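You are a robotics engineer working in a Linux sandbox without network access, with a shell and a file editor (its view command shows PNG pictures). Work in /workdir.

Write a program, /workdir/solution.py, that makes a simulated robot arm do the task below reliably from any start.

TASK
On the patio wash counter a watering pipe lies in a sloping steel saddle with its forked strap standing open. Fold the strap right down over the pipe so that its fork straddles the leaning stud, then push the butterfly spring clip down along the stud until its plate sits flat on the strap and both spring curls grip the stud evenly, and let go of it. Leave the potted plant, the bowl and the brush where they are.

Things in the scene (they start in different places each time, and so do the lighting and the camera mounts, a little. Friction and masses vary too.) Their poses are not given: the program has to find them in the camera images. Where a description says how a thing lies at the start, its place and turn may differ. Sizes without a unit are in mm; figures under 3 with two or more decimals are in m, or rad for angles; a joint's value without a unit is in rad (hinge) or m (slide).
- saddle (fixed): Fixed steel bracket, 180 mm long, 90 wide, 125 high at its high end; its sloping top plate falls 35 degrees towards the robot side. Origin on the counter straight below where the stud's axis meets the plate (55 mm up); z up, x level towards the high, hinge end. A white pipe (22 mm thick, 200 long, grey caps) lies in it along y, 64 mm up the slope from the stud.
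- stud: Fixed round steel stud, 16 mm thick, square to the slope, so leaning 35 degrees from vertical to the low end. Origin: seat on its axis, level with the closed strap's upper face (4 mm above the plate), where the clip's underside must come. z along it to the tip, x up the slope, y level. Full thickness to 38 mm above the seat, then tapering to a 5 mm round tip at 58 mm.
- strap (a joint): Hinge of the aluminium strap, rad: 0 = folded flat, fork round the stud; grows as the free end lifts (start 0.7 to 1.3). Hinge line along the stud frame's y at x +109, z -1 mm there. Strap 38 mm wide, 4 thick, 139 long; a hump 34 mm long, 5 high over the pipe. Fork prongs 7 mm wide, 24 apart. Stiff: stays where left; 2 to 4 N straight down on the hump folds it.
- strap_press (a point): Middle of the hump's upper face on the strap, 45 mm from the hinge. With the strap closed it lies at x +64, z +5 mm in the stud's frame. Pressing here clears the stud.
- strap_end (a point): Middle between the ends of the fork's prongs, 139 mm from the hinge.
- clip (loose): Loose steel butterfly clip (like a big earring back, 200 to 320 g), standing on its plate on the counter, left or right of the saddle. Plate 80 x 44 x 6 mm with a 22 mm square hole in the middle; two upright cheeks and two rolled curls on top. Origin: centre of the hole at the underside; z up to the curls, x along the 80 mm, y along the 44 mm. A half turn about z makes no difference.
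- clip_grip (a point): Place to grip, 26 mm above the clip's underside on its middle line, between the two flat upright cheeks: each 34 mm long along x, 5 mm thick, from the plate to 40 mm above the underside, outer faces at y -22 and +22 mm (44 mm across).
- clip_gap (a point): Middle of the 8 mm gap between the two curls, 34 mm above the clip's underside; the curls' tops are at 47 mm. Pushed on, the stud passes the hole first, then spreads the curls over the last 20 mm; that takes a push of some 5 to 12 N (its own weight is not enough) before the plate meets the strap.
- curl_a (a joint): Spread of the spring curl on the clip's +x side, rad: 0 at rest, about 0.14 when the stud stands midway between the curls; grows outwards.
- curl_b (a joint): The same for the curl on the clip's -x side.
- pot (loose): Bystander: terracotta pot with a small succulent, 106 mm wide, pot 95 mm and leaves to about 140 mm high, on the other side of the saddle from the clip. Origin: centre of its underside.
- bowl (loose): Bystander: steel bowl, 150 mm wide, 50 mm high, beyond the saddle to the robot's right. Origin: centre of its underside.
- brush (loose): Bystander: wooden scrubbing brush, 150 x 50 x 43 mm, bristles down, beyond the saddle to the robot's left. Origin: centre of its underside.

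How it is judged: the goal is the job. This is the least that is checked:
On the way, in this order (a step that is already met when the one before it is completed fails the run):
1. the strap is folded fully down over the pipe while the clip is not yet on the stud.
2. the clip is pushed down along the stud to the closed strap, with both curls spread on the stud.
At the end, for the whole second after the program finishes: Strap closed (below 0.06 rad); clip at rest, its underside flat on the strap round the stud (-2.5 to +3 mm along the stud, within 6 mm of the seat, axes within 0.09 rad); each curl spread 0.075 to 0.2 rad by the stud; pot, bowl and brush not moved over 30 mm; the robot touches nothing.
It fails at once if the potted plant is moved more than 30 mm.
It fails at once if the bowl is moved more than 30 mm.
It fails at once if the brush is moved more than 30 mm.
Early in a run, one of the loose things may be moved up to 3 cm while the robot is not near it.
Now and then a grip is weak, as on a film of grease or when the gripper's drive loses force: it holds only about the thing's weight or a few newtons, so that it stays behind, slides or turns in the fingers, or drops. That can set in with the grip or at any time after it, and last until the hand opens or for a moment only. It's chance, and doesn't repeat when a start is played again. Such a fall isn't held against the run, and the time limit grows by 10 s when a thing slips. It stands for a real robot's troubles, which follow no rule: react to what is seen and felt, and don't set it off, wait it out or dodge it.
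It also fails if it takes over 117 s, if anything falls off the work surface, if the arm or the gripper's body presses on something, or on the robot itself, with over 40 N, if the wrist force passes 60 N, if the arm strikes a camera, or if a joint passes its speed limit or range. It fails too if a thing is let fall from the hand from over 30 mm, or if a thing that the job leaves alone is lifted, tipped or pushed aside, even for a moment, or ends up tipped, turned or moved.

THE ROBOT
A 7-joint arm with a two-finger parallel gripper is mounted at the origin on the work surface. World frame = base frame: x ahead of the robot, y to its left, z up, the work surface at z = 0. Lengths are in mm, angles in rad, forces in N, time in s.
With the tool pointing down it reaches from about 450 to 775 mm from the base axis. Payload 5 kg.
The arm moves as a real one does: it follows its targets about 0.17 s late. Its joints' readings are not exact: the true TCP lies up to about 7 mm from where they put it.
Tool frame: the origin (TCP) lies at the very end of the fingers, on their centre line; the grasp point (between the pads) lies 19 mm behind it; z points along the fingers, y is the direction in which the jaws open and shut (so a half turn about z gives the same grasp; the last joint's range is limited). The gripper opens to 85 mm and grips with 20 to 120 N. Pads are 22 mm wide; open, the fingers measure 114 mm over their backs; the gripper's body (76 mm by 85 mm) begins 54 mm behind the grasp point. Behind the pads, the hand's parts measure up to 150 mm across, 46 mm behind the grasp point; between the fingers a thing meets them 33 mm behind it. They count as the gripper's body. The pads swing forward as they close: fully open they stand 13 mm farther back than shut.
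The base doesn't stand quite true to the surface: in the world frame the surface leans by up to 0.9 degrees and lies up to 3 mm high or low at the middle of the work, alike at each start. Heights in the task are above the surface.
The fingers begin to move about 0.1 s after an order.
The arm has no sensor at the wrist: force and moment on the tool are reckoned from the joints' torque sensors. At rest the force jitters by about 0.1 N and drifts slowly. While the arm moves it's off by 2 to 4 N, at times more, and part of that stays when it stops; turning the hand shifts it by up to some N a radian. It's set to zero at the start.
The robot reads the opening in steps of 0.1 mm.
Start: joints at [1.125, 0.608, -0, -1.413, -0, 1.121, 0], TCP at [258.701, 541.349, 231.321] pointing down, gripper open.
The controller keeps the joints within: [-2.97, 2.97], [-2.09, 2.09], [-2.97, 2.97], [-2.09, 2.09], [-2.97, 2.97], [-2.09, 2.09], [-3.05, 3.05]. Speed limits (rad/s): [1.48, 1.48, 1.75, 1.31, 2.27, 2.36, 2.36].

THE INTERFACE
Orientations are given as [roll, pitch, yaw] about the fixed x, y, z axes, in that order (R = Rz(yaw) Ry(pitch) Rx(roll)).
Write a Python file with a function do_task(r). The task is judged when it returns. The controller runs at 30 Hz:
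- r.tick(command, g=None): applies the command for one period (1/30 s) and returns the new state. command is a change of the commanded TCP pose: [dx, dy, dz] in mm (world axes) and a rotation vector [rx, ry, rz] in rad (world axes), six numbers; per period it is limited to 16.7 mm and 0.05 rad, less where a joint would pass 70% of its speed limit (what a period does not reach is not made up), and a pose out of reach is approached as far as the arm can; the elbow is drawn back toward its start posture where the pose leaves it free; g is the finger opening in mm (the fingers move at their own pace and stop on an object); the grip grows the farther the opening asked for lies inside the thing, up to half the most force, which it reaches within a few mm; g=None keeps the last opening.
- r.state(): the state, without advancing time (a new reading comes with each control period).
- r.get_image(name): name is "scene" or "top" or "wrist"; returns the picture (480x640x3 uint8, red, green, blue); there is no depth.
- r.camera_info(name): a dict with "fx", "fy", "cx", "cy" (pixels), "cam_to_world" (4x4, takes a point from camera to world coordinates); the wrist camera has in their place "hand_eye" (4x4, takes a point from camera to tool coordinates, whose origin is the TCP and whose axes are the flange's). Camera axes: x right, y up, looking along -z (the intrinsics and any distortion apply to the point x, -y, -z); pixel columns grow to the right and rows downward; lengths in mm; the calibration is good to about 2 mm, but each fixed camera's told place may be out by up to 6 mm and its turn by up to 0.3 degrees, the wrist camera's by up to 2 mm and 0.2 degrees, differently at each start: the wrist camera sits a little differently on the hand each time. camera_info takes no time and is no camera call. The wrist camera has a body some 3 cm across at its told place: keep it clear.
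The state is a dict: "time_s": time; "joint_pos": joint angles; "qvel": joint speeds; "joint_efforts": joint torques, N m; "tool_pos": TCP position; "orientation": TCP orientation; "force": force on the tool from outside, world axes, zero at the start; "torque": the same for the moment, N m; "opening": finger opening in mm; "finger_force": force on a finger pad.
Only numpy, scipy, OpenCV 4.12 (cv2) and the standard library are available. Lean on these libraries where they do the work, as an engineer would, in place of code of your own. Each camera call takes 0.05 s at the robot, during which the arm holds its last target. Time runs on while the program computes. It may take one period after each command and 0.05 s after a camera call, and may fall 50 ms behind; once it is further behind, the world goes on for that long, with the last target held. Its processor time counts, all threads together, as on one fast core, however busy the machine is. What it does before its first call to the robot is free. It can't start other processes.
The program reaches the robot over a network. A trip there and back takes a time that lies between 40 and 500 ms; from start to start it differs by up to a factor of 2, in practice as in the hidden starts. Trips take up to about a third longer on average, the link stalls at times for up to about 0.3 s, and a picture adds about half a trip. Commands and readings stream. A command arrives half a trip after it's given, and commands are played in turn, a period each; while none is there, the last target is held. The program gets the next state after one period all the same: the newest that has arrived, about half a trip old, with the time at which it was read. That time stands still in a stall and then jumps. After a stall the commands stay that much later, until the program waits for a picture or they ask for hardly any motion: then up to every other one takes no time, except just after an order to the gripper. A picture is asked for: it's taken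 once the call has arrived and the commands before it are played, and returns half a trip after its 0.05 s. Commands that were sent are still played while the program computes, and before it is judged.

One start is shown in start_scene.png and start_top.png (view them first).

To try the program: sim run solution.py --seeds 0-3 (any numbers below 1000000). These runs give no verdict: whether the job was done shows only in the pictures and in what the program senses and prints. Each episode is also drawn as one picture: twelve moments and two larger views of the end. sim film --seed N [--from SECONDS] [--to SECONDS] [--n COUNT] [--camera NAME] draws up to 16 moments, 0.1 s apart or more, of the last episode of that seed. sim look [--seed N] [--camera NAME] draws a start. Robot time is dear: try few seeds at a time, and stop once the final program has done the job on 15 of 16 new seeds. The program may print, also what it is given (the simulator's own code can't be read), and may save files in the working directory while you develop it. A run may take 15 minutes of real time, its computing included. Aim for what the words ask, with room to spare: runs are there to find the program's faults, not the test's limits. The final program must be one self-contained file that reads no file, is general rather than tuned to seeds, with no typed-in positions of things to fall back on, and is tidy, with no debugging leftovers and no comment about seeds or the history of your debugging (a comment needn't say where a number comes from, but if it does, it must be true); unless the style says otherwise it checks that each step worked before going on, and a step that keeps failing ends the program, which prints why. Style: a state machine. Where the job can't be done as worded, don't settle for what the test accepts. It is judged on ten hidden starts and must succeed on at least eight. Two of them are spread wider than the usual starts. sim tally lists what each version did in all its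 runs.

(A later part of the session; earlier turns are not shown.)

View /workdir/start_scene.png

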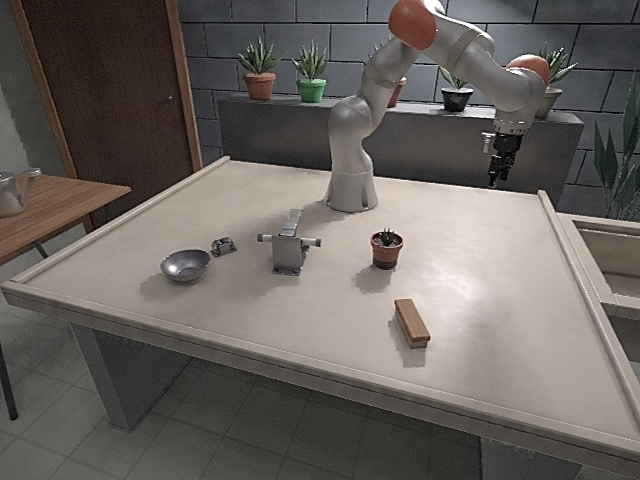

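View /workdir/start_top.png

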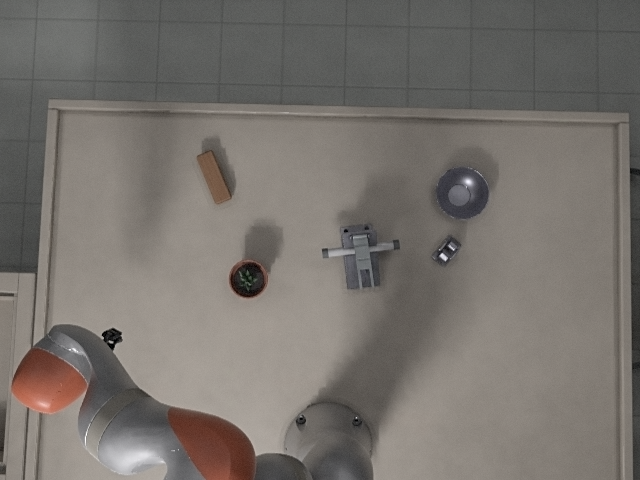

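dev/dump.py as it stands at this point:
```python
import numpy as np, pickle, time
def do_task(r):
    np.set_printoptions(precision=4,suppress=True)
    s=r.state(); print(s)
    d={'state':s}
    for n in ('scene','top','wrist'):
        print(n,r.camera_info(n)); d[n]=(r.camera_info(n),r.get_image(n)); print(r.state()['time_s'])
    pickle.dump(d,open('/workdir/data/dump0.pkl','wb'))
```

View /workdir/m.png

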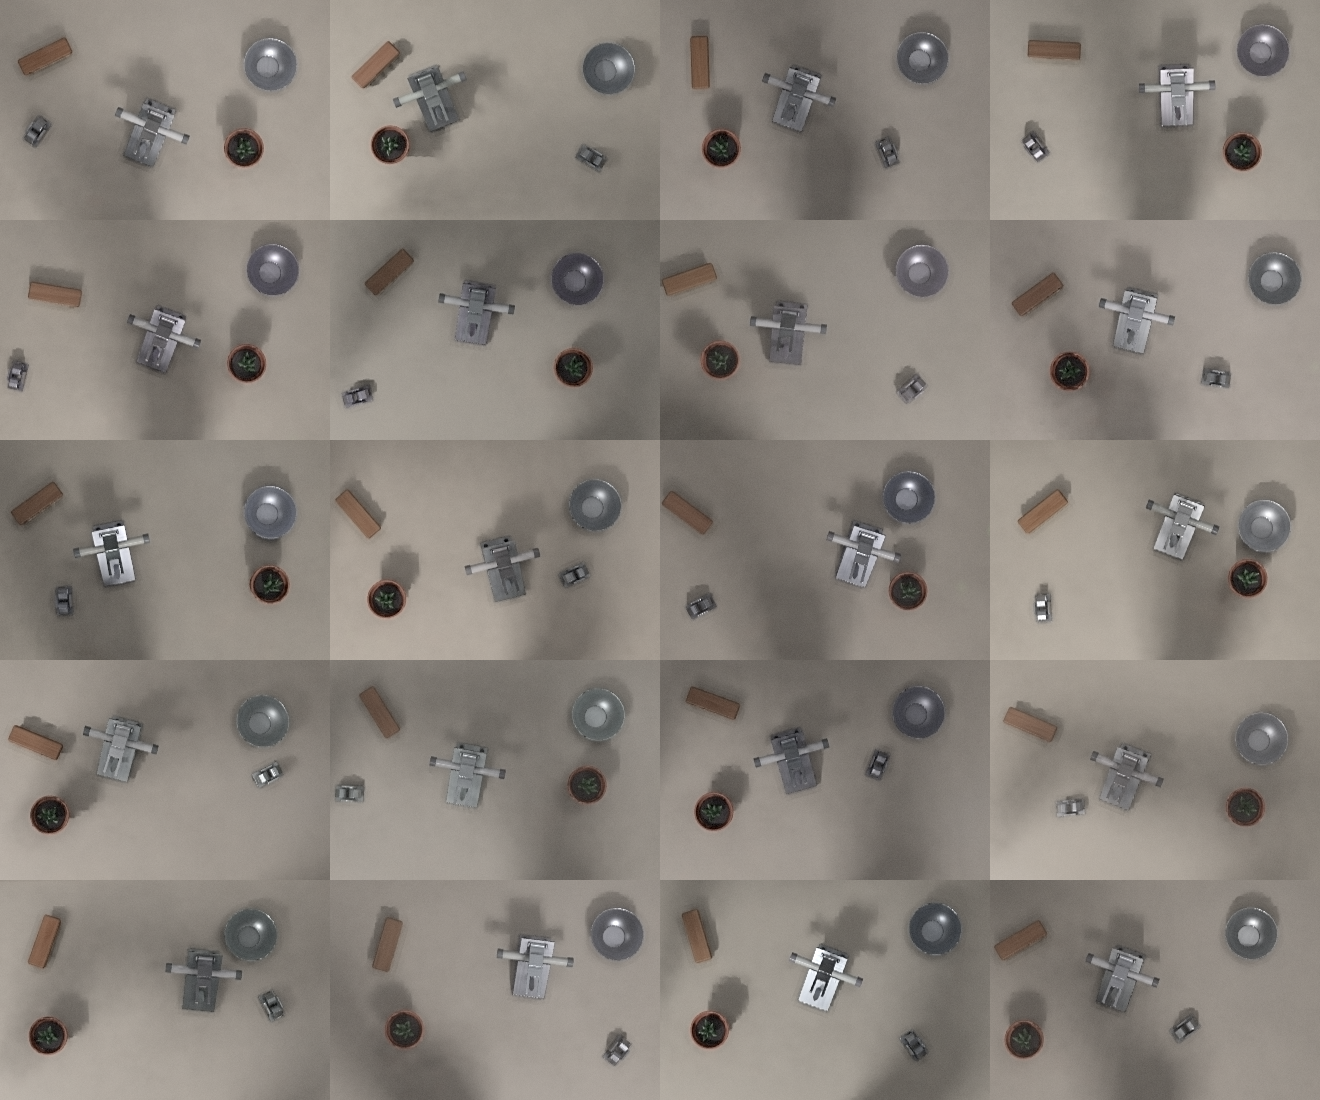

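```bash
cd /workdir; cat > dev/chroma.py <<'E'
import cv2,numpy as np,pickle
def blue(im):
    f=cv2.GaussianBlur(im.astype(np.float32),(0,0),1.0)+8
    c=np.log(f[...,0]/f[...,2]); return c-np.median(c)
a=[blue(cv2.imread(f'data/top/{i}.png')[130:350,170:500]) for i in range(20)]
cv2.imwrite('m.png',np.clip(128+600*np.vstack([np.hstack(a[i:i+4]) for i in range(0,20,4)]),0,255))
d=pickle.load(open('data/ex0.pkl','rb'))
a=[s[0][...,::-1] for s in d['shots']]
z=lambda x:cv2.resize(x,None,fx=2.5,fy=2.5,interpolation=cv2.INTER_CUBIC)
cv2.imwrite('m2.png',np.vstack([np.hstack([z(a[0][30:320,30:340]),z(a[1][60:350,10:320])]),np.hstack([z(a[2][0:290,240:550]),z(a[3][160:450,160:470])])]))
E
python3 dev/chroma.py
```

View /workdir/m.png

View /workdir/m2.png

```text
[ WARN:0@0.194] global loadsave.cpp:1063 imwrite_ Unsupported depth image for selected encoder is fallbacked to CV_8U.
```

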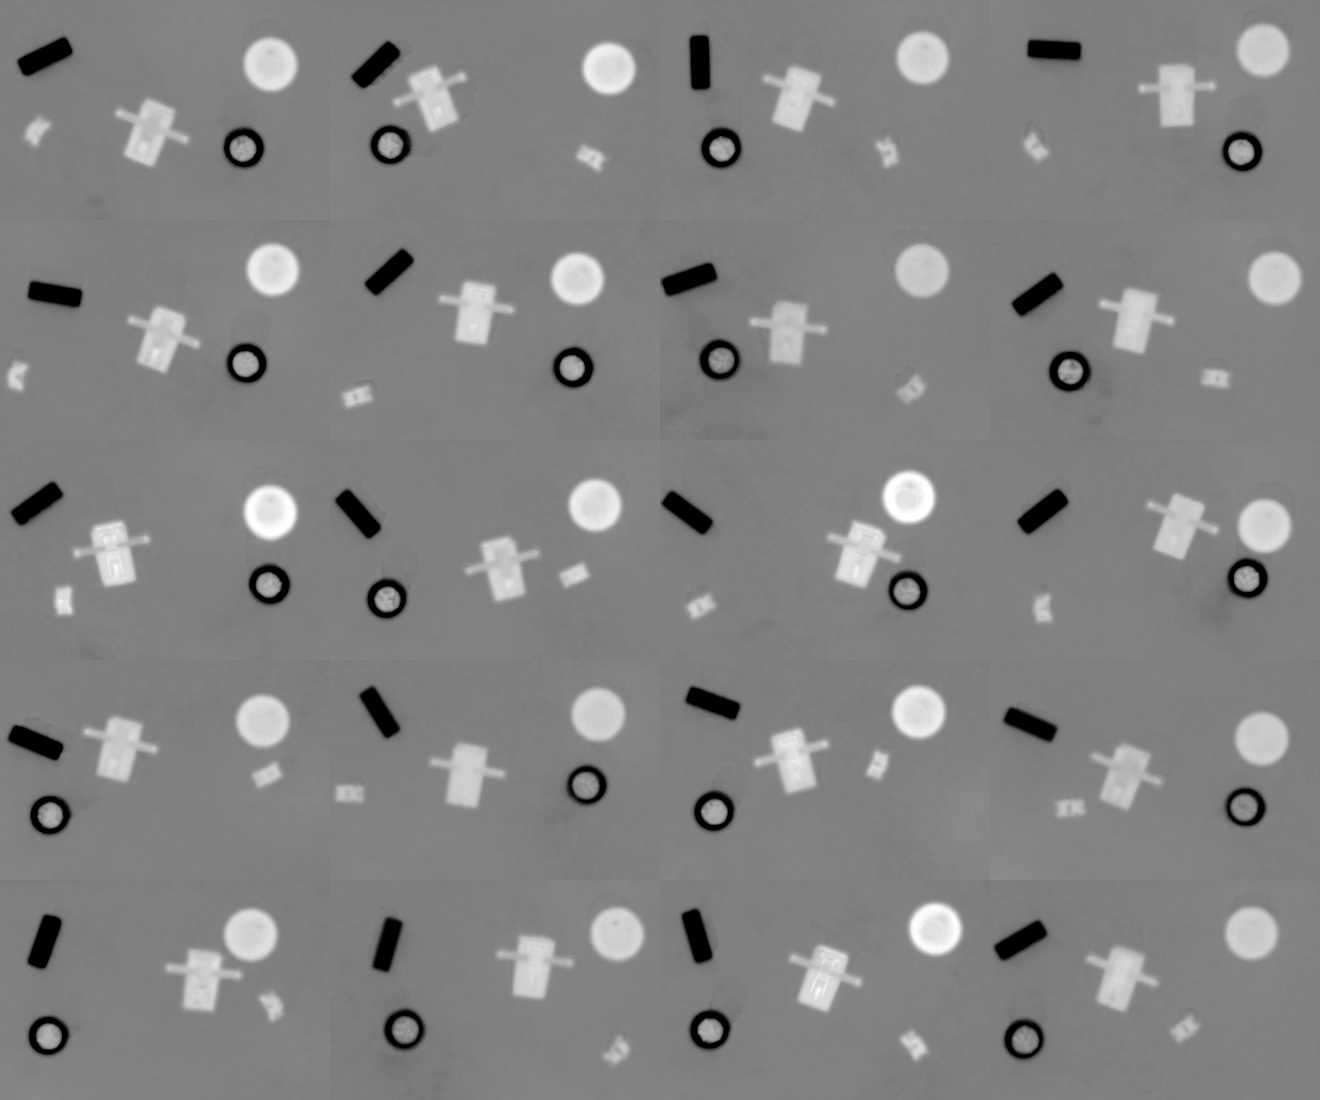

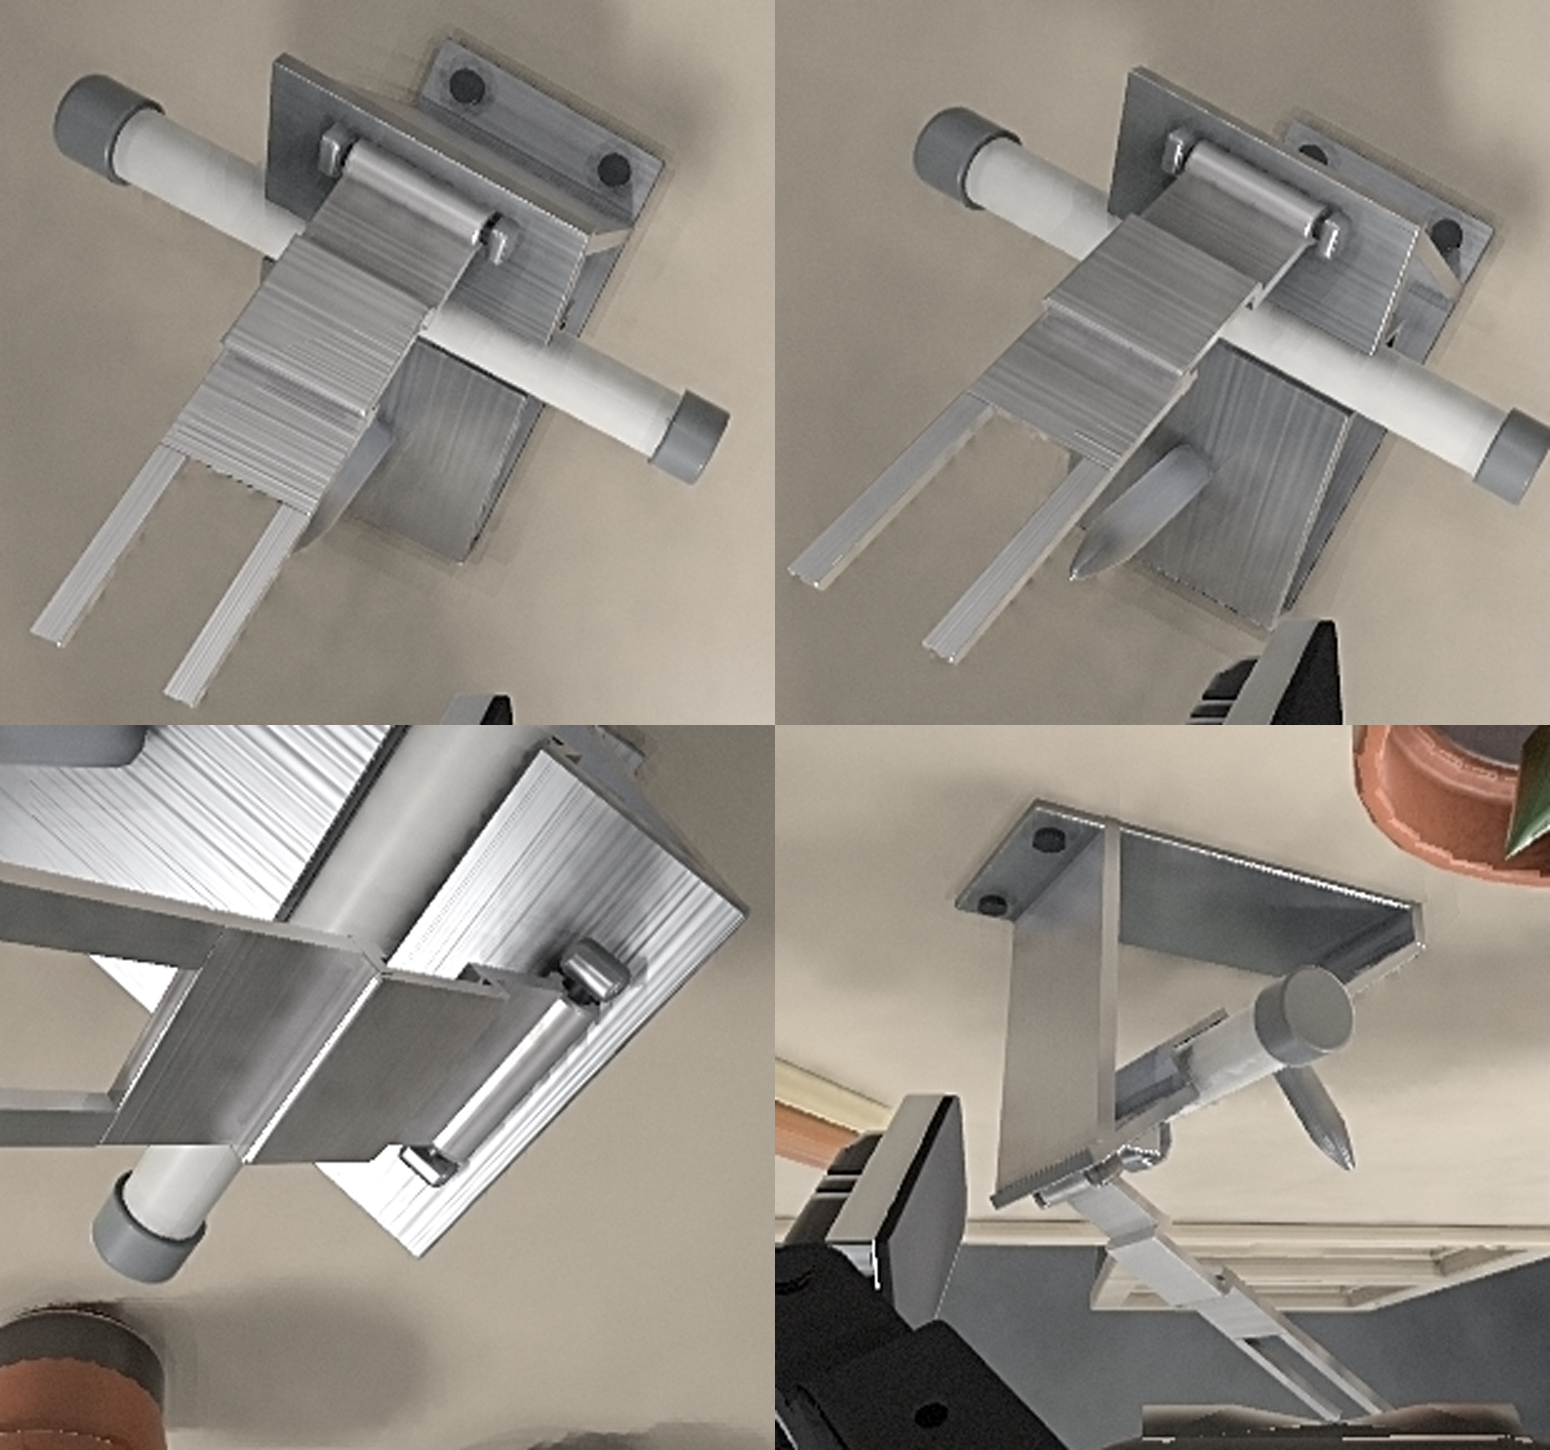

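```bash
cd /workdir; mkdir -p src; cat > src/a_geom.py <<'E'
import cv2
import numpy as np
from scipy import ndimage, optimize
from scipy.spatial import ConvexHull
from scipy.spatial.transform import Rotation

cv2.setNumThreads(1)

# ---------------------------------------------------------------- frames (mm, rad)

X, Y, Z = np.eye(3)


def frame(pos=(0, 0, 0), rotvec=(0, 0, 0)):
    pose = np.eye(4)
    pose[:3, :3] = cv2.Rodrigues(np.asarray(rotvec, float))[0]
    pose[:3, 3] = pos
    return pose


def apply(pose, points):
    return np.asarray(points, float) @ pose[:3, :3].T + pose[:3, 3]


def shifted(pose, offset):
    return frame(offset) @ pose


def difference(goal, pose):
    """Shift and rotation vector, in world axes, that take pose to goal."""
    turn = Rotation.from_matrix(goal[:3, :3] @ pose[:3, :3].T).as_rotvec()
    return np.r_[goal[:3, 3] - pose[:3, 3], turn]


def advanced(pose, step):
    """The inverse of difference()."""
    result = frame(rotvec=step[3:]) @ pose
    result[:3, 3] = pose[:3, 3] + step[:3]
    return result


def heading(vector):
    return np.arctan2(vector[1], vector[0])


def angle_between(a, b):
    return np.arctan2(norm(np.cross(a, b)), a @ b)


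inv, norm = np.linalg.inv, np.linalg.norm
E
cat > src/c_view.py <<'E'


# ---------------------------------------------------------------- pictures

class View:
    """One picture together with the camera that took it."""

    def __init__(self, image, info, tool=None):
        pose = info["cam_to_world"] if tool is None else tool @ info["hand_eye"]
        self.pose = np.asarray(pose) @ np.diag([1., -1., -1., 1.])
        self.to_camera = inv(self.pose)
        self.eye = self.pose[:3, 3]
        self.focal = np.array([info["fx"], info["fy"]])
        self.centre = np.array([info["cx"], info["cy"]])
        self.image = image
        smooth = np.log(cv2.GaussianBlur(image.astype(np.float32), (0, 0), 0.8) + 8)
        self.light = smooth.mean(axis=2)
        self.blue = smooth[..., 2] - smooth[..., 0]

    def project(self, points):
        p = apply(self.to_camera, points)
        return p[..., :2] / np.maximum(p[..., 2:], 1.0) * self.focal + self.centre

    def on_level(self, pixel, height):
        ray = self.pose[:3, :3] @ np.r_[(pixel - self.centre) / self.focal, 1]
        return self.eye + ray * (height - self.eye[2]) / ray[2]


def sample(channel, pixels):
    return cv2.remap(channel, np.float32(pixels), None, cv2.INTER_LINEAR, borderMode=cv2.BORDER_REPLICATE)


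class CounterMap:
    """The top picture as a plan of the arm's work area: steel is bluer than the counter, clay and wood redder."""

    CELL, CORNER, SHAPE, LEVEL = 2.5, np.array([200., -620.]), (300, 496), 40.

    def __init__(self, view):
        self.view = view
        xy = np.moveaxis(np.indices(self.SHAPE), 0, 2) * self.CELL + self.CORNER
        blue = sample(view.blue, view.project(np.dstack([xy, np.full(self.SHAPE, self.LEVEL)])))
        blue -= np.median(blue)
        self.steel = np.clip((blue - 0.02) / 0.06, 0, 1)
        self.red = np.clip((-blue - 0.1) / 0.15, 0, 1)

    def _place(self, cell, height):
        point = np.r_[np.asarray(cell) * self.CELL + self.CORNER, self.LEVEL]
        return self.view.on_level(self.view.project(point), height) * [1, 1, 0]

    def _take(self, layer, inside, size, yaws, height):
        """Best match of a shape; it is then wiped off the plan. Returns its pose and the match's quality."""
        n = int(size / self.CELL)
        u, v = np.mgrid[-n:n + 1, -n:n + 1] * self.CELL
        padded = np.pad(layer, n)
        best = (-np.inf,)
        for yaw in yaws:
            shape = np.float32(inside(u * np.cos(yaw) + v * np.sin(yaw), v * np.cos(yaw) - u * np.sin(yaw)))
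            grown = cv2.dilate(shape, cv2.getStructuringElement(cv2.MORPH_ELLIPSE, (13, 13)))
            kernel = shape / shape.sum() - (grown - shape) / (grown - shape).sum()
            _, score, _, (col, row) = cv2.minMaxLoc(cv2.matchTemplate(padded, kernel, cv2.TM_CCORR))
            if score > best[0]:
                best = (score, row, col, yaw, grown)
        score, row, col, yaw, grown = best
        keep = np.ones_like(padded)
        keep[row:row + 2 * n + 1, col:col + 2 * n + 1] -= grown
        self.steel *= keep[n:-n, n:-n]
        self.red *= keep[n:-n, n:-n]
        return frame(self._place((row, col), height), yaw * Z), score

    def things(self):
        """Rough pose and match quality of everything on the counter, by name."""
        half_turn = np.arange(0, np.pi, 0.1)
        found = {
            "pot": self._take(self.red, lambda x, y: abs(np.hypot(x, y) - 50) < 7, 80, [0], 90),
            "brush": self._take(self.red, lambda x, y: (abs(x) < 77) & (abs(y) < 27), 100, half_turn, 38),
        }
        col, row = (self.view.on_level(self.view.project(found["pot"][0][:3, 3] + 90 * Z), self.LEVEL)[:2] - self.CORNER)[::-1] / self.CELL
        cv2.circle(self.steel, (int(col), int(row)), 22, 0, -1)
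        found["bowl"] = self._take(self.steel, lambda x, y: np.hypot(x, y) < 77, 100, [0], 48)
        pipe, score = self._take(self.steel, lambda x, y: (abs(x + 26) < 88) & (abs(y) < 48) | (abs(x) < 12) & (abs(y) < 110),
                                 145, np.arange(-1.0, 1.01, 0.05), 75)
        found["saddle"] = (pipe @ frame(-55 * X), score)
        found["clip"] = self._take(self.steel, lambda x, y: (abs(x) < 40) & (abs(y) < 22), 65, half_turn, 20)
        return found
E
cat > dev/t_top.py <<'E'
exec(open('src/a_geom.py').read()+open('src/c_view.py').read())
import pickle,time
np.set_printoptions(precision=2,suppress=True)
info=pickle.load(open('data/dump0.pkl','rb'))['top'][0]
out=[]
for i in range(40):
    im=cv2.imread(f'data/top/{i}.png'); t=time.time(); v=View(im[...,::-1],info); f=CounterMap(v).things(); t=time.time()-t
    S,C=f['saddle'][0],f['clip'][0]
    print(i,'%.2f'%t,{k:round(x[1],2) for k,x in f.items()},S[:2,3].round(),'%.2f'%heading(S[:,0]),C[:2,3].round(),round(norm(C[:2,3])),(inv(S)@C)[:2,3].round(),(inv(S)@f['pot'][0])[:2,3].round())
    for k,(a,b,h) in dict(pot=(53,53,95),brush=(75,25,43),bowl=(75,75,50),clip=(40,22,6)).items():
        cv2.polylines(im,[v.project(apply(f[k][0],[[a,b,h],[a,-b,h],[-a,-b,h],[-a,b,h]])).round().astype(int)],1,(0,255,0))
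    cv2.polylines(im,[v.project(apply(S,[[55,100,85],[55,-100,85],[0,0,55]])).round().astype(int)],1,(0,0,255))
    out.append(im[130:350,170:500])
cv2.imwrite('m.png',np.vstack([np.hstack(out[i:i+4]) for i in range(20,40,4)]))
E
python3 dev/t_top.py
```

View /workdir/m.png

```text
0 0.27 {'pot': 0.56, 'brush': 0.88, 'bowl': 0.91, 'saddle': 0.85, 'clip': 0.8} [478.  22.] -0.40 [518. 323.] 611 [-80. 293.] [  91. -248.]
1 0.23 {'pot': 0.46, 'brush': 0.83, 'bowl': 0.93, 'saddle': 0.87, 'clip': 0.82} [576. 124.] 0.40 [ 440. -301.] 533 [-291. -339.] [-43. 151.]
2 0.21 {'pot': 0.51, 'brush': 0.9, 'bowl': 0.92, 'saddle': 0.88, 'clip': 0.77} [572.  56.] -0.35 [ 452. -210.] 499 [ -21. -292.] [-162.  143.]
3 0.21 {'pot': 0.51, 'brush': 0.78, 'bowl': 0.92, 'saddle': 0.86, 'clip': 0.75} [579. -92.] 0.00 [470. 301.] 558 [-108.  393.] [-124. -174.]
4 0.22 {'pot': 0.53, 'brush': 0.81, 'bowl': 0.92, 'saddle': 0.87, 'clip': 0.8} [516. -12.] -0.35 [447. 379.] 586 [-199.  344.] [  45. -238.]
5 0.21 {'pot': 0.55, 'brush': 0.82, 'bowl': 0.93, 'saddle': 0.88, 'clip': 0.83} [587.  26.] -0.15 [389. 351.] 524 [-244.  292.] [ -78. -283.]
6 0.21 {'pot': 0.52, 'brush': 0.85, 'bowl': 0.92, 'saddle': 0.84, 'clip': 0.71} [530.  72.] -0.10 [ 404. -276.] 490 [ -90. -359.] [-59. 174.]
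7 0.21 {'pot': 0.59, 'brush': 0.82, 'bowl': 0.92, 'saddle': 0.89, 'clip': 0.8} [566.  29.] -0.25 [ 437. -203.] 482 [ -67. -256.] [-144.  137.]
8 0.21 {'pot': 0.53, 'brush': 0.83, 'bowl': 0.87, 'saddle': 0.85, 'clip': 0.84} [531. 102.] 0.20 [432. 247.] 498 [-68. 162.] [-138. -395.]
9 0.21 {'pot': 0.46, 'brush': 0.82, 'bowl': 0.92, 'saddle': 0.84, 'clip': 0.86} [487. -64.] 0.25 [ 501. -256.] 562 [ -35. -189.] [ 34. 324.]
10 0.22 {'pot': 0.44, 'brush': 0.8, 'bowl': 0.9, 'saddle': 0.82, 'clip': 0.82} [ 528. -118.] -0.35 [417. 313.] 522 [-252.  367.] [ -21. -150.]
11 0.21 {'pot': 0.53, 'brush': 0.85, 'bowl': 0.94, 'saddle': 0.88, 'clip': 0.8} [608. -88.] -0.40 [412. 280.] 498 [-324.  263.] [ -34. -223.]
12 0.21 {'pot': 0.47, 'brush': 0.86, 'bowl': 0.93, 'saddle': 0.88, 'clip': 0.86} [598. 100.] -0.25 [ 556. -322.] 643 [  64. -419.] [-186.  133.]
13 0.21 {'pot': 0.46, 'brush': 0.75, 'bowl': 0.92, 'saddle': 0.86, 'clip': 0.82} [523.  51.] -0.20 [511. 371.] 631 [-76. 312.] [  67. -322.]
14 0.21 {'pot': 0.5, 'brush': 0.81, 'bowl': 0.92, 'saddle': 0.87, 'clip': 0.85} [566.  43.] 0.25 [ 587. -185.] 615 [ -36. -227.] [-48. 241.]
15 0.21 {'pot': 0.47, 'brush': 0.7, 'bowl': 0.93, 'saddle': 0.84, 'clip': 0.79} [522.  64.] -0.40 [470. 202.] 512 [-101.  107.] [  81. -332.]
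16 0.20 {'pot': 0.46, 'brush': 0.89, 'bowl': 0.93, 'saddle': 0.86, 'clip': 0.78} [ 567. -131.] -0.10 [ 526. -337.] 624 [ -20. -209.] [-159.  397.]
17 0.20 {'pot': 0.5, 'brush': 0.71, 'bowl': 0.91, 'saddle': 0.85, 'clip': 0.71} [ 601. -133.] -0.15 [ 397. -375.] 546 [-166. -270.] [-189.  320.]
18 0.21 {'pot': 0.45, 'brush': 0.83, 'bowl': 0.91, 'saddle': 0.87, 'clip': 0.83} [575. -17.] -0.35 [ 420. -281.] 505 [ -55. -301.] [-204.  239.]
19 0.21 {'pot': 0.47, 'brush': 0.81, 'bowl': 0.92, 'saddle': 0.86, 'clip': 0.75} [572.  73.] -0.35 [ 463. -117.] 477 [ -38. -216.] [-209.  182.]
20 0.21 {'pot': 0.5, 'brush': 0.82, 'bowl': 0.92, 'saddle': 0.89, 'clip': 0.8} [571.  50.] 0.00 [ 417. -145.] 441 [-154. -194.] [-104.  162.]
21 0.20 {'pot': 0.57, 'brush': 0.78, 'bowl': 0.92, 'saddle': 0.87, 'clip': 0.64} [566.  37.] -0.30 [498. 255.] 560 [-130.  189.] [ -13. -376.]
22 0.22 {'pot': 0.55, 'brush': 0.85, 'bowl': 0.87, 'saddle': 0.87, 'clip': 0.83} [557. -39.] 0.10 [ 544. -276.] 610 [ -37. -235.] [-68. 342.]
23 0.21 {'pot': 0.49, 'brush': 0.82, 'bowl': 0.93, 'saddle': 0.86, 'clip': 0.81} [648.  91.] -0.35 [ 538. -334.] 634 [  43. -437.] [-188.  115.]
24 0.22 {'pot': 0.46, 'brush': 0.89, 'bowl': 0.92, 'saddle': 0.86, 'clip': 0.82} [522.  62.] 0.00 [513. 174.] 542 [ -9. 112.] [ -72. -304.]
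25 0.21 {'pot': 0.35, 'brush': 0.67, 'bowl': 0.92, 'saddle': 0.83, 'clip': 0.72} [ 520. -146.] -0.10 [475. 194.] 513 [-79. 334.] [ -77. -131.]
26 0.21 {'pot': 0.44, 'brush': 0.82, 'bowl': 0.92, 'saddle': 0.83, 'clip': 0.77} [499. -56.] 0.15 [ 483. -334.] 587 [ -57. -272.] [ 31. 316.]
27 0.20 {'pot': 0.52, 'brush': 0.85, 'bowl': 0.9, 'saddle': 0.83, 'clip': 0.85} [ 519. -138.] -0.20 [ 377. -301.] 482 [-107. -189.] [-110.  355.]
28 0.20 {'pot': 0.54, 'brush': 0.87, 'bowl': 0.92, 'saddle': 0.87, 'clip': 0.77} [529. -51.] -0.40 [392. 387.] 550 [-297.  350.] [  50. -278.]
29 0.20 {'pot': 0.59, 'brush': 0.88, 'bowl': 0.83, 'saddle': 0.84, 'clip': 0.84} [ 568. -133.] -0.20 [445. 255.] 513 [-197.  356.] [-137. -149.]
30 0.20 {'pot': 0.55, 'brush': 0.87, 'bowl': 0.92, 'saddle': 0.83, 'clip': 0.7} [476. -90.] 0.10 [551. 349.] 652 [118. 429.] [  -6. -232.]
31 0.20 {'pot': 0.5, 'brush': 0.81, 'bowl': 0.91, 'saddle': 0.88, 'clip': 0.76} [620.  30.] -0.05 [ 440. -327.] 548 [-162. -366.] [-198.  211.]
32 0.21 {'pot': 0.58, 'brush': 0.86, 'bowl': 0.91, 'saddle': 0.85, 'clip': 0.73} [499. -25.] -0.15 [417. 194.] 460 [-113.  205.] [ -23. -235.]
33 0.20 {'pot': 0.58, 'brush': 0.87, 'bowl': 0.91, 'saddle': 0.87, 'clip': 0.71} [641.  65.] -0.20 [399. 212.] 452 [-266.   96.] [ -86. -380.]
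34 0.20 {'pot': 0.45, 'brush': 0.8, 'bowl': 0.92, 'saddle': 0.86, 'clip': 0.72} [542.  20.] 0.10 [ 559. -220.] 601 [  -8. -241.] [ -6. 233.]
35 0.20 {'pot': 0.4, 'brush': 0.78, 'bowl': 0.89, 'saddle': 0.87, 'clip': 0.82} [575.  63.] 0.35 [ 587. -147.] 605 [ -61. -201.] [-123.  209.]
36 0.21 {'pot': 0.5, 'brush': 0.87, 'bowl': 0.89, 'saddle': 0.84, 'clip': 0.8} [479.  26.] -0.10 [ 415. -279.] 499 [ -33. -309.] [-64. 232.]
37 0.20 {'pot': 0.61, 'brush': 0.89, 'bowl': 0.91, 'saddle': 0.84, 'clip': 0.83} [469. -34.] 0.15 [399. 164.] 432 [-39. 207.] [ -91. -218.]
38 0.20 {'pot': 0.42, 'brush': 0.87, 'bowl': 0.91, 'saddle': 0.84, 'clip': 0.8} [520.  10.] 0.10 [ 475. -269.] 546 [ -73. -273.] [-37. 304.]
39 0.20 {'pot': 0.53, 'brush': 0.85, 'bowl': 0.92, 'saddle': 0.87, 'clip': 0.84} [525.  33.] -0.15 [ 531. -236.] 581 [  46. -265.] [-59. 177.]
```

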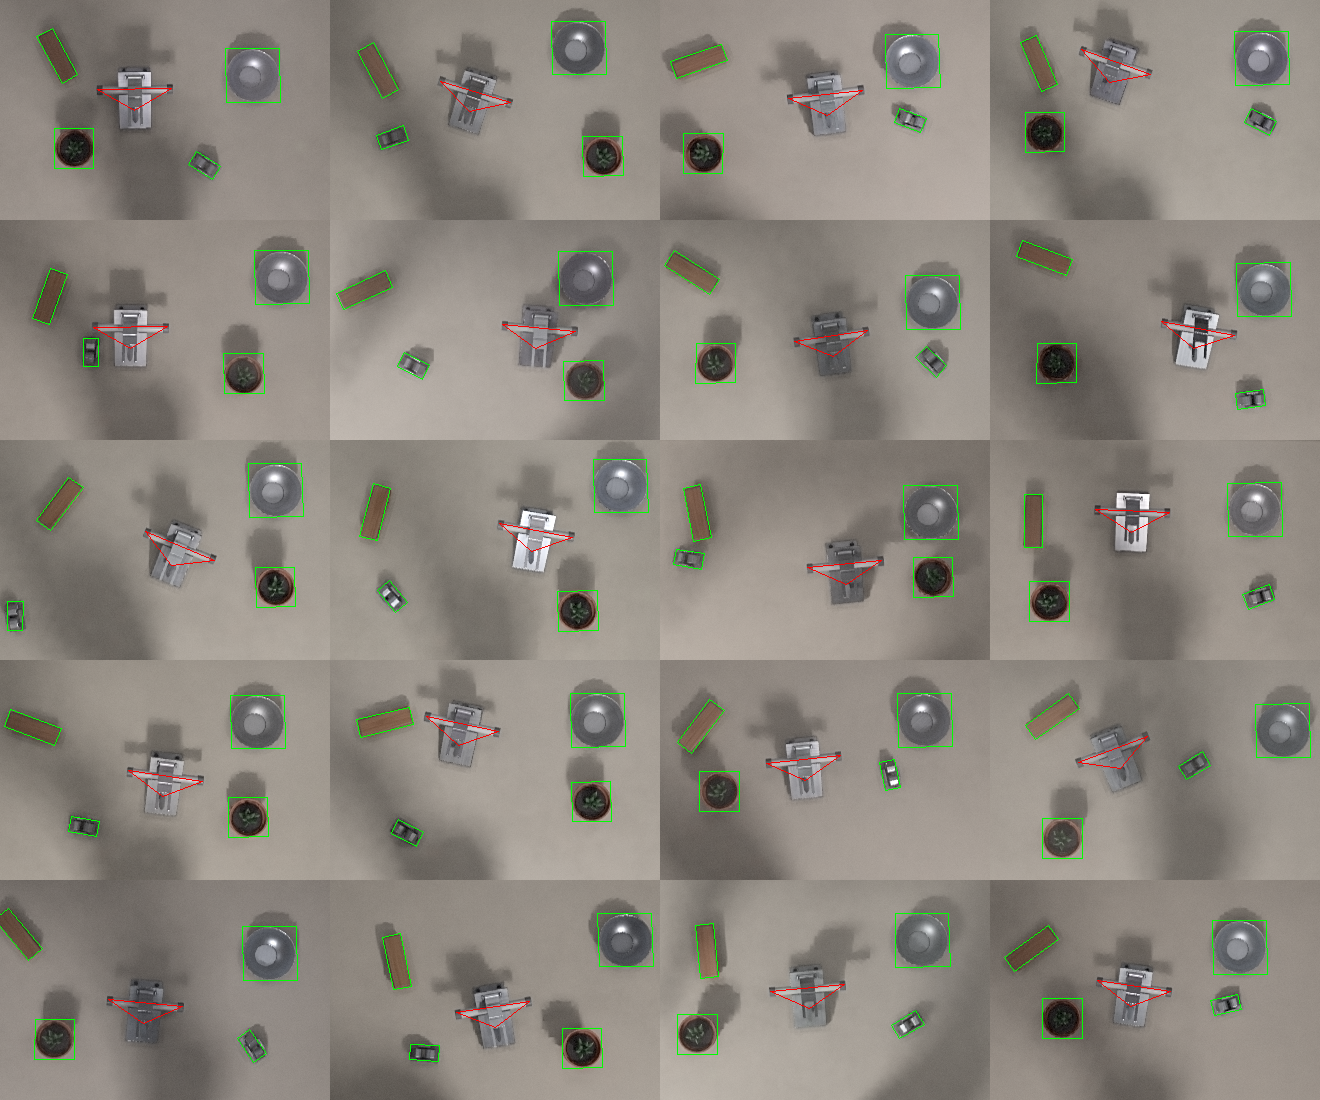

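```bash
cd /workdir; cat > dev/ex2_tail.py <<'E'

import pickle
def down(pos,yaw,tilt=0): return frame(pos,yaw*Z)@frame(rotvec=tilt*Y)@frame(rotvec=np.pi*X)
def pose(s): return frame(s['tool_pos'],Rotation.from_euler('xyz',s['orientation']).as_rotvec())
def do_task(r):
    np.set_printoptions(precision=2,suppress=True,linewidth=200)
    cmd=[pose(r.state())]; shots=[]; log=[]
    def tick(d,g=None):
        cmd[0]=advanced(cmd[0],d); s=r.tick(d,g); log.append((cmd[0],s)); return s
    def move(G,v=250,w=0.9,g=None,shot=True):
        d=difference(G,cmd[0])
        n=int(max(norm(d[:3])/v,norm(d[3:])/w,0.3)*45)
        for k in np.diff(0.5-0.5*np.cos(np.linspace(0,np.pi,n+1))): tick(d*k,g)
        for i in range(24): st=tick(np.zeros(6),g)
        if shot:
            im=r.get_image('wrist'); st=tick(np.zeros(6)); shots.append((im,pose(st),st))
        print(round(st['time_s'],2),st['tool_pos']-G[:3,3],st['joint_pos'],st['force'],st['opening'],st['finger_force'])
        cmd[0]=pose(st)
    top=r.camera_info('top'); tim=r.get_image('top')
    f=CounterMap(View(tim,top)).things(); S=f['saddle'][0]; yaw=heading(S[:,0])
    ST=S@frame((0,0,55),-np.radians(35)*Y)@frame(4*Z)
    move(down(apply(S,[0,0,250]),yaw))
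    def pp(a):
        p=apply(ST@frame((109,0,-1),a*Y),[-45,0,6]); return p+S[:3,0]*11*np.clip((a-.611)/.4,-1,1)
    move(down(pp(1.45)+30*Z,yaw),g=0,shot=False)
    move(down(pp(1.45),yaw),g=0,shot=False)
    f0=r.state()['force']
    for a in np.linspace(1.45,0.25,70): tick(difference(down(pp(a),yaw),cmd[0]))
    for i in range(300):
        s=tick(np.r_[-ST[:3,2]*0.1,0,0,0])
        if norm(s['force']-f0)>14:break
    for i in range(30): s=tick(np.zeros(6))
    print('press',s['force']-f0,apply(inv(ST),s['tool_pos']+11*S[:3,0]),s['tool_pos']-cmd[0][:3,3])
    move(down(apply(S,[20,0,170]),yaw),shot=False)
    move(down(apply(S,[-50,0,170]),yaw),g=85)
    move(down(apply(S,[-60,0,125]),yaw))
    move(down(apply(S,[-60,0,200]),yaw),shot=False)
    C=f['clip'][0]
    if C[:3,0]@C[:3,3]<0:C=C@frame(rotvec=np.pi*Z)
    cy=heading(C[:,0])
    move(down(apply(C,[0,0,150]),cy))
    move(down(apply(C,[-20,0,65]),cy))
    move(down(apply(C,[0,-10,60]),cy-1.57,0.7),w=.7)
    move(down(apply(C,[5,-5,60]),cy-0.8,0.6),w=.7)
    move(down(apply(C,[10,0,65]),cy,0.61),w=.7)
    pickle.dump(dict(shots=shots,log=log,f=f,wrist=r.camera_info('wrist'),top=(top,tim)),open('/workdir/data/ex5.pkl','wb'))
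E
cat src/a_geom.py src/c_view.py dev/ex2_tail.py > dev/ex2.py; sim run dev/ex2.py --seeds 5; python3 -c "
import cv2,numpy as np,pickle
d=pickle.load(open('data/ex5.pkl','rb'))
a=[s[0][...,::-1] for s in d['shots']]
cv2.imwrite('m.png',np.vstack([np.hstack(a[:2]),np.hstack(a[2:4])]))
cv2.imwrite('m2.png',np.vstack([np.hstack(a[4:6]),np.hstack(a[6:8])]))"
```

View /workdir/m.png

View /workdir/m2.png

```text
seed 5: ran (41.53 s, 0.24 s of it while the program computed)
  peaks (forces smoothed over 0.04 s; joint_speed as a share of its limit): {'wrist_N': 42.68, 'joint_speed': 0.52}
  printed:
    5.51 [ 0.02 -0.04 -0.03] [ 0.18  0.54 -0.18 -1.48  0.1   1.13  0.17] [ 6.64 -3.15  1.46] 85.43599999999999 0.0
    6.87 [-0.09  0.01  0.06] [ 0.09  0.76 -0.12 -1.28  0.09  1.11  0.17] [ 6.33 -4.06  0.48] 0.0 0.0
    8.11 [0.1  0.01 0.03] [ 0.07  0.79 -0.07 -1.3   0.06  1.05  0.19] [ 3.88 -2.39 -0.38] 0.0 0.0
    press [-22.86   2.44  37.1 ] [67.4   0.02  1.27] [-0.87  0.2   0.65]
    17.68 [ 0.03 -0.02 -0.2 ] [ 0.04  0.67 -0.   -1.48  0.    0.99  0.24] [ 4.57 -2.26 -1.95] 0.0 0.0
    19.48 [-0.02  0.03  0.17] [ 0.07  0.54  0.   -1.71 -0.    0.89  0.27] [ 4.89 -2.95  1.12] 84.94 0.0
    21.24 [-0.03 -0.03 -0.02] [ 0.08  0.59  0.   -1.76 -0.    0.78  0.28] [ 5.71 -3.69  0.86] 84.94 0.0
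    22.48 [ 0.03  0.05 -0.08] [ 0.08  0.48  0.   -1.72 -0.    0.95  0.28] [ 5.6  -1.21  0.13] 84.94 0.0
    27.11 [-0.03  0.01  0.09] [ 0.58  0.57  0.23 -1.74 -0.17  0.85 -0.91] [ 0.73 -2.38 -0.04] 84.94 0.0
    28.94 [0.01 0.   0.02] [ 0.62  0.7   0.12 -1.8  -0.13  0.65 -0.97] [-0.79 -2.47 -0.67] 84.94 0.0
    33.88 [-0.02 -0.03 -0.05] [ 0.6   1.15  0.01 -1.06  0.23  1.59  0.31] [ 9.09 -1.24 -4.02] 84.94 0.0
    36.89 [ 0.03 -0.    0.03] [ 0.81  1.1   0.01 -1.12 -0.11  1.51 -0.14] [ 4.68  3.52 -2.71] 84.94 0.0
    39.95 [-0.01 -0.01  0.01] [ 1.06  0.98 -0.09 -1.38 -0.37  1.25 -0.6 ] [-1.    0.89 -2.08] 84.94 0.0
seed 5 drawn, picture: /workdir/pics/film_3_5.png
1 run
```

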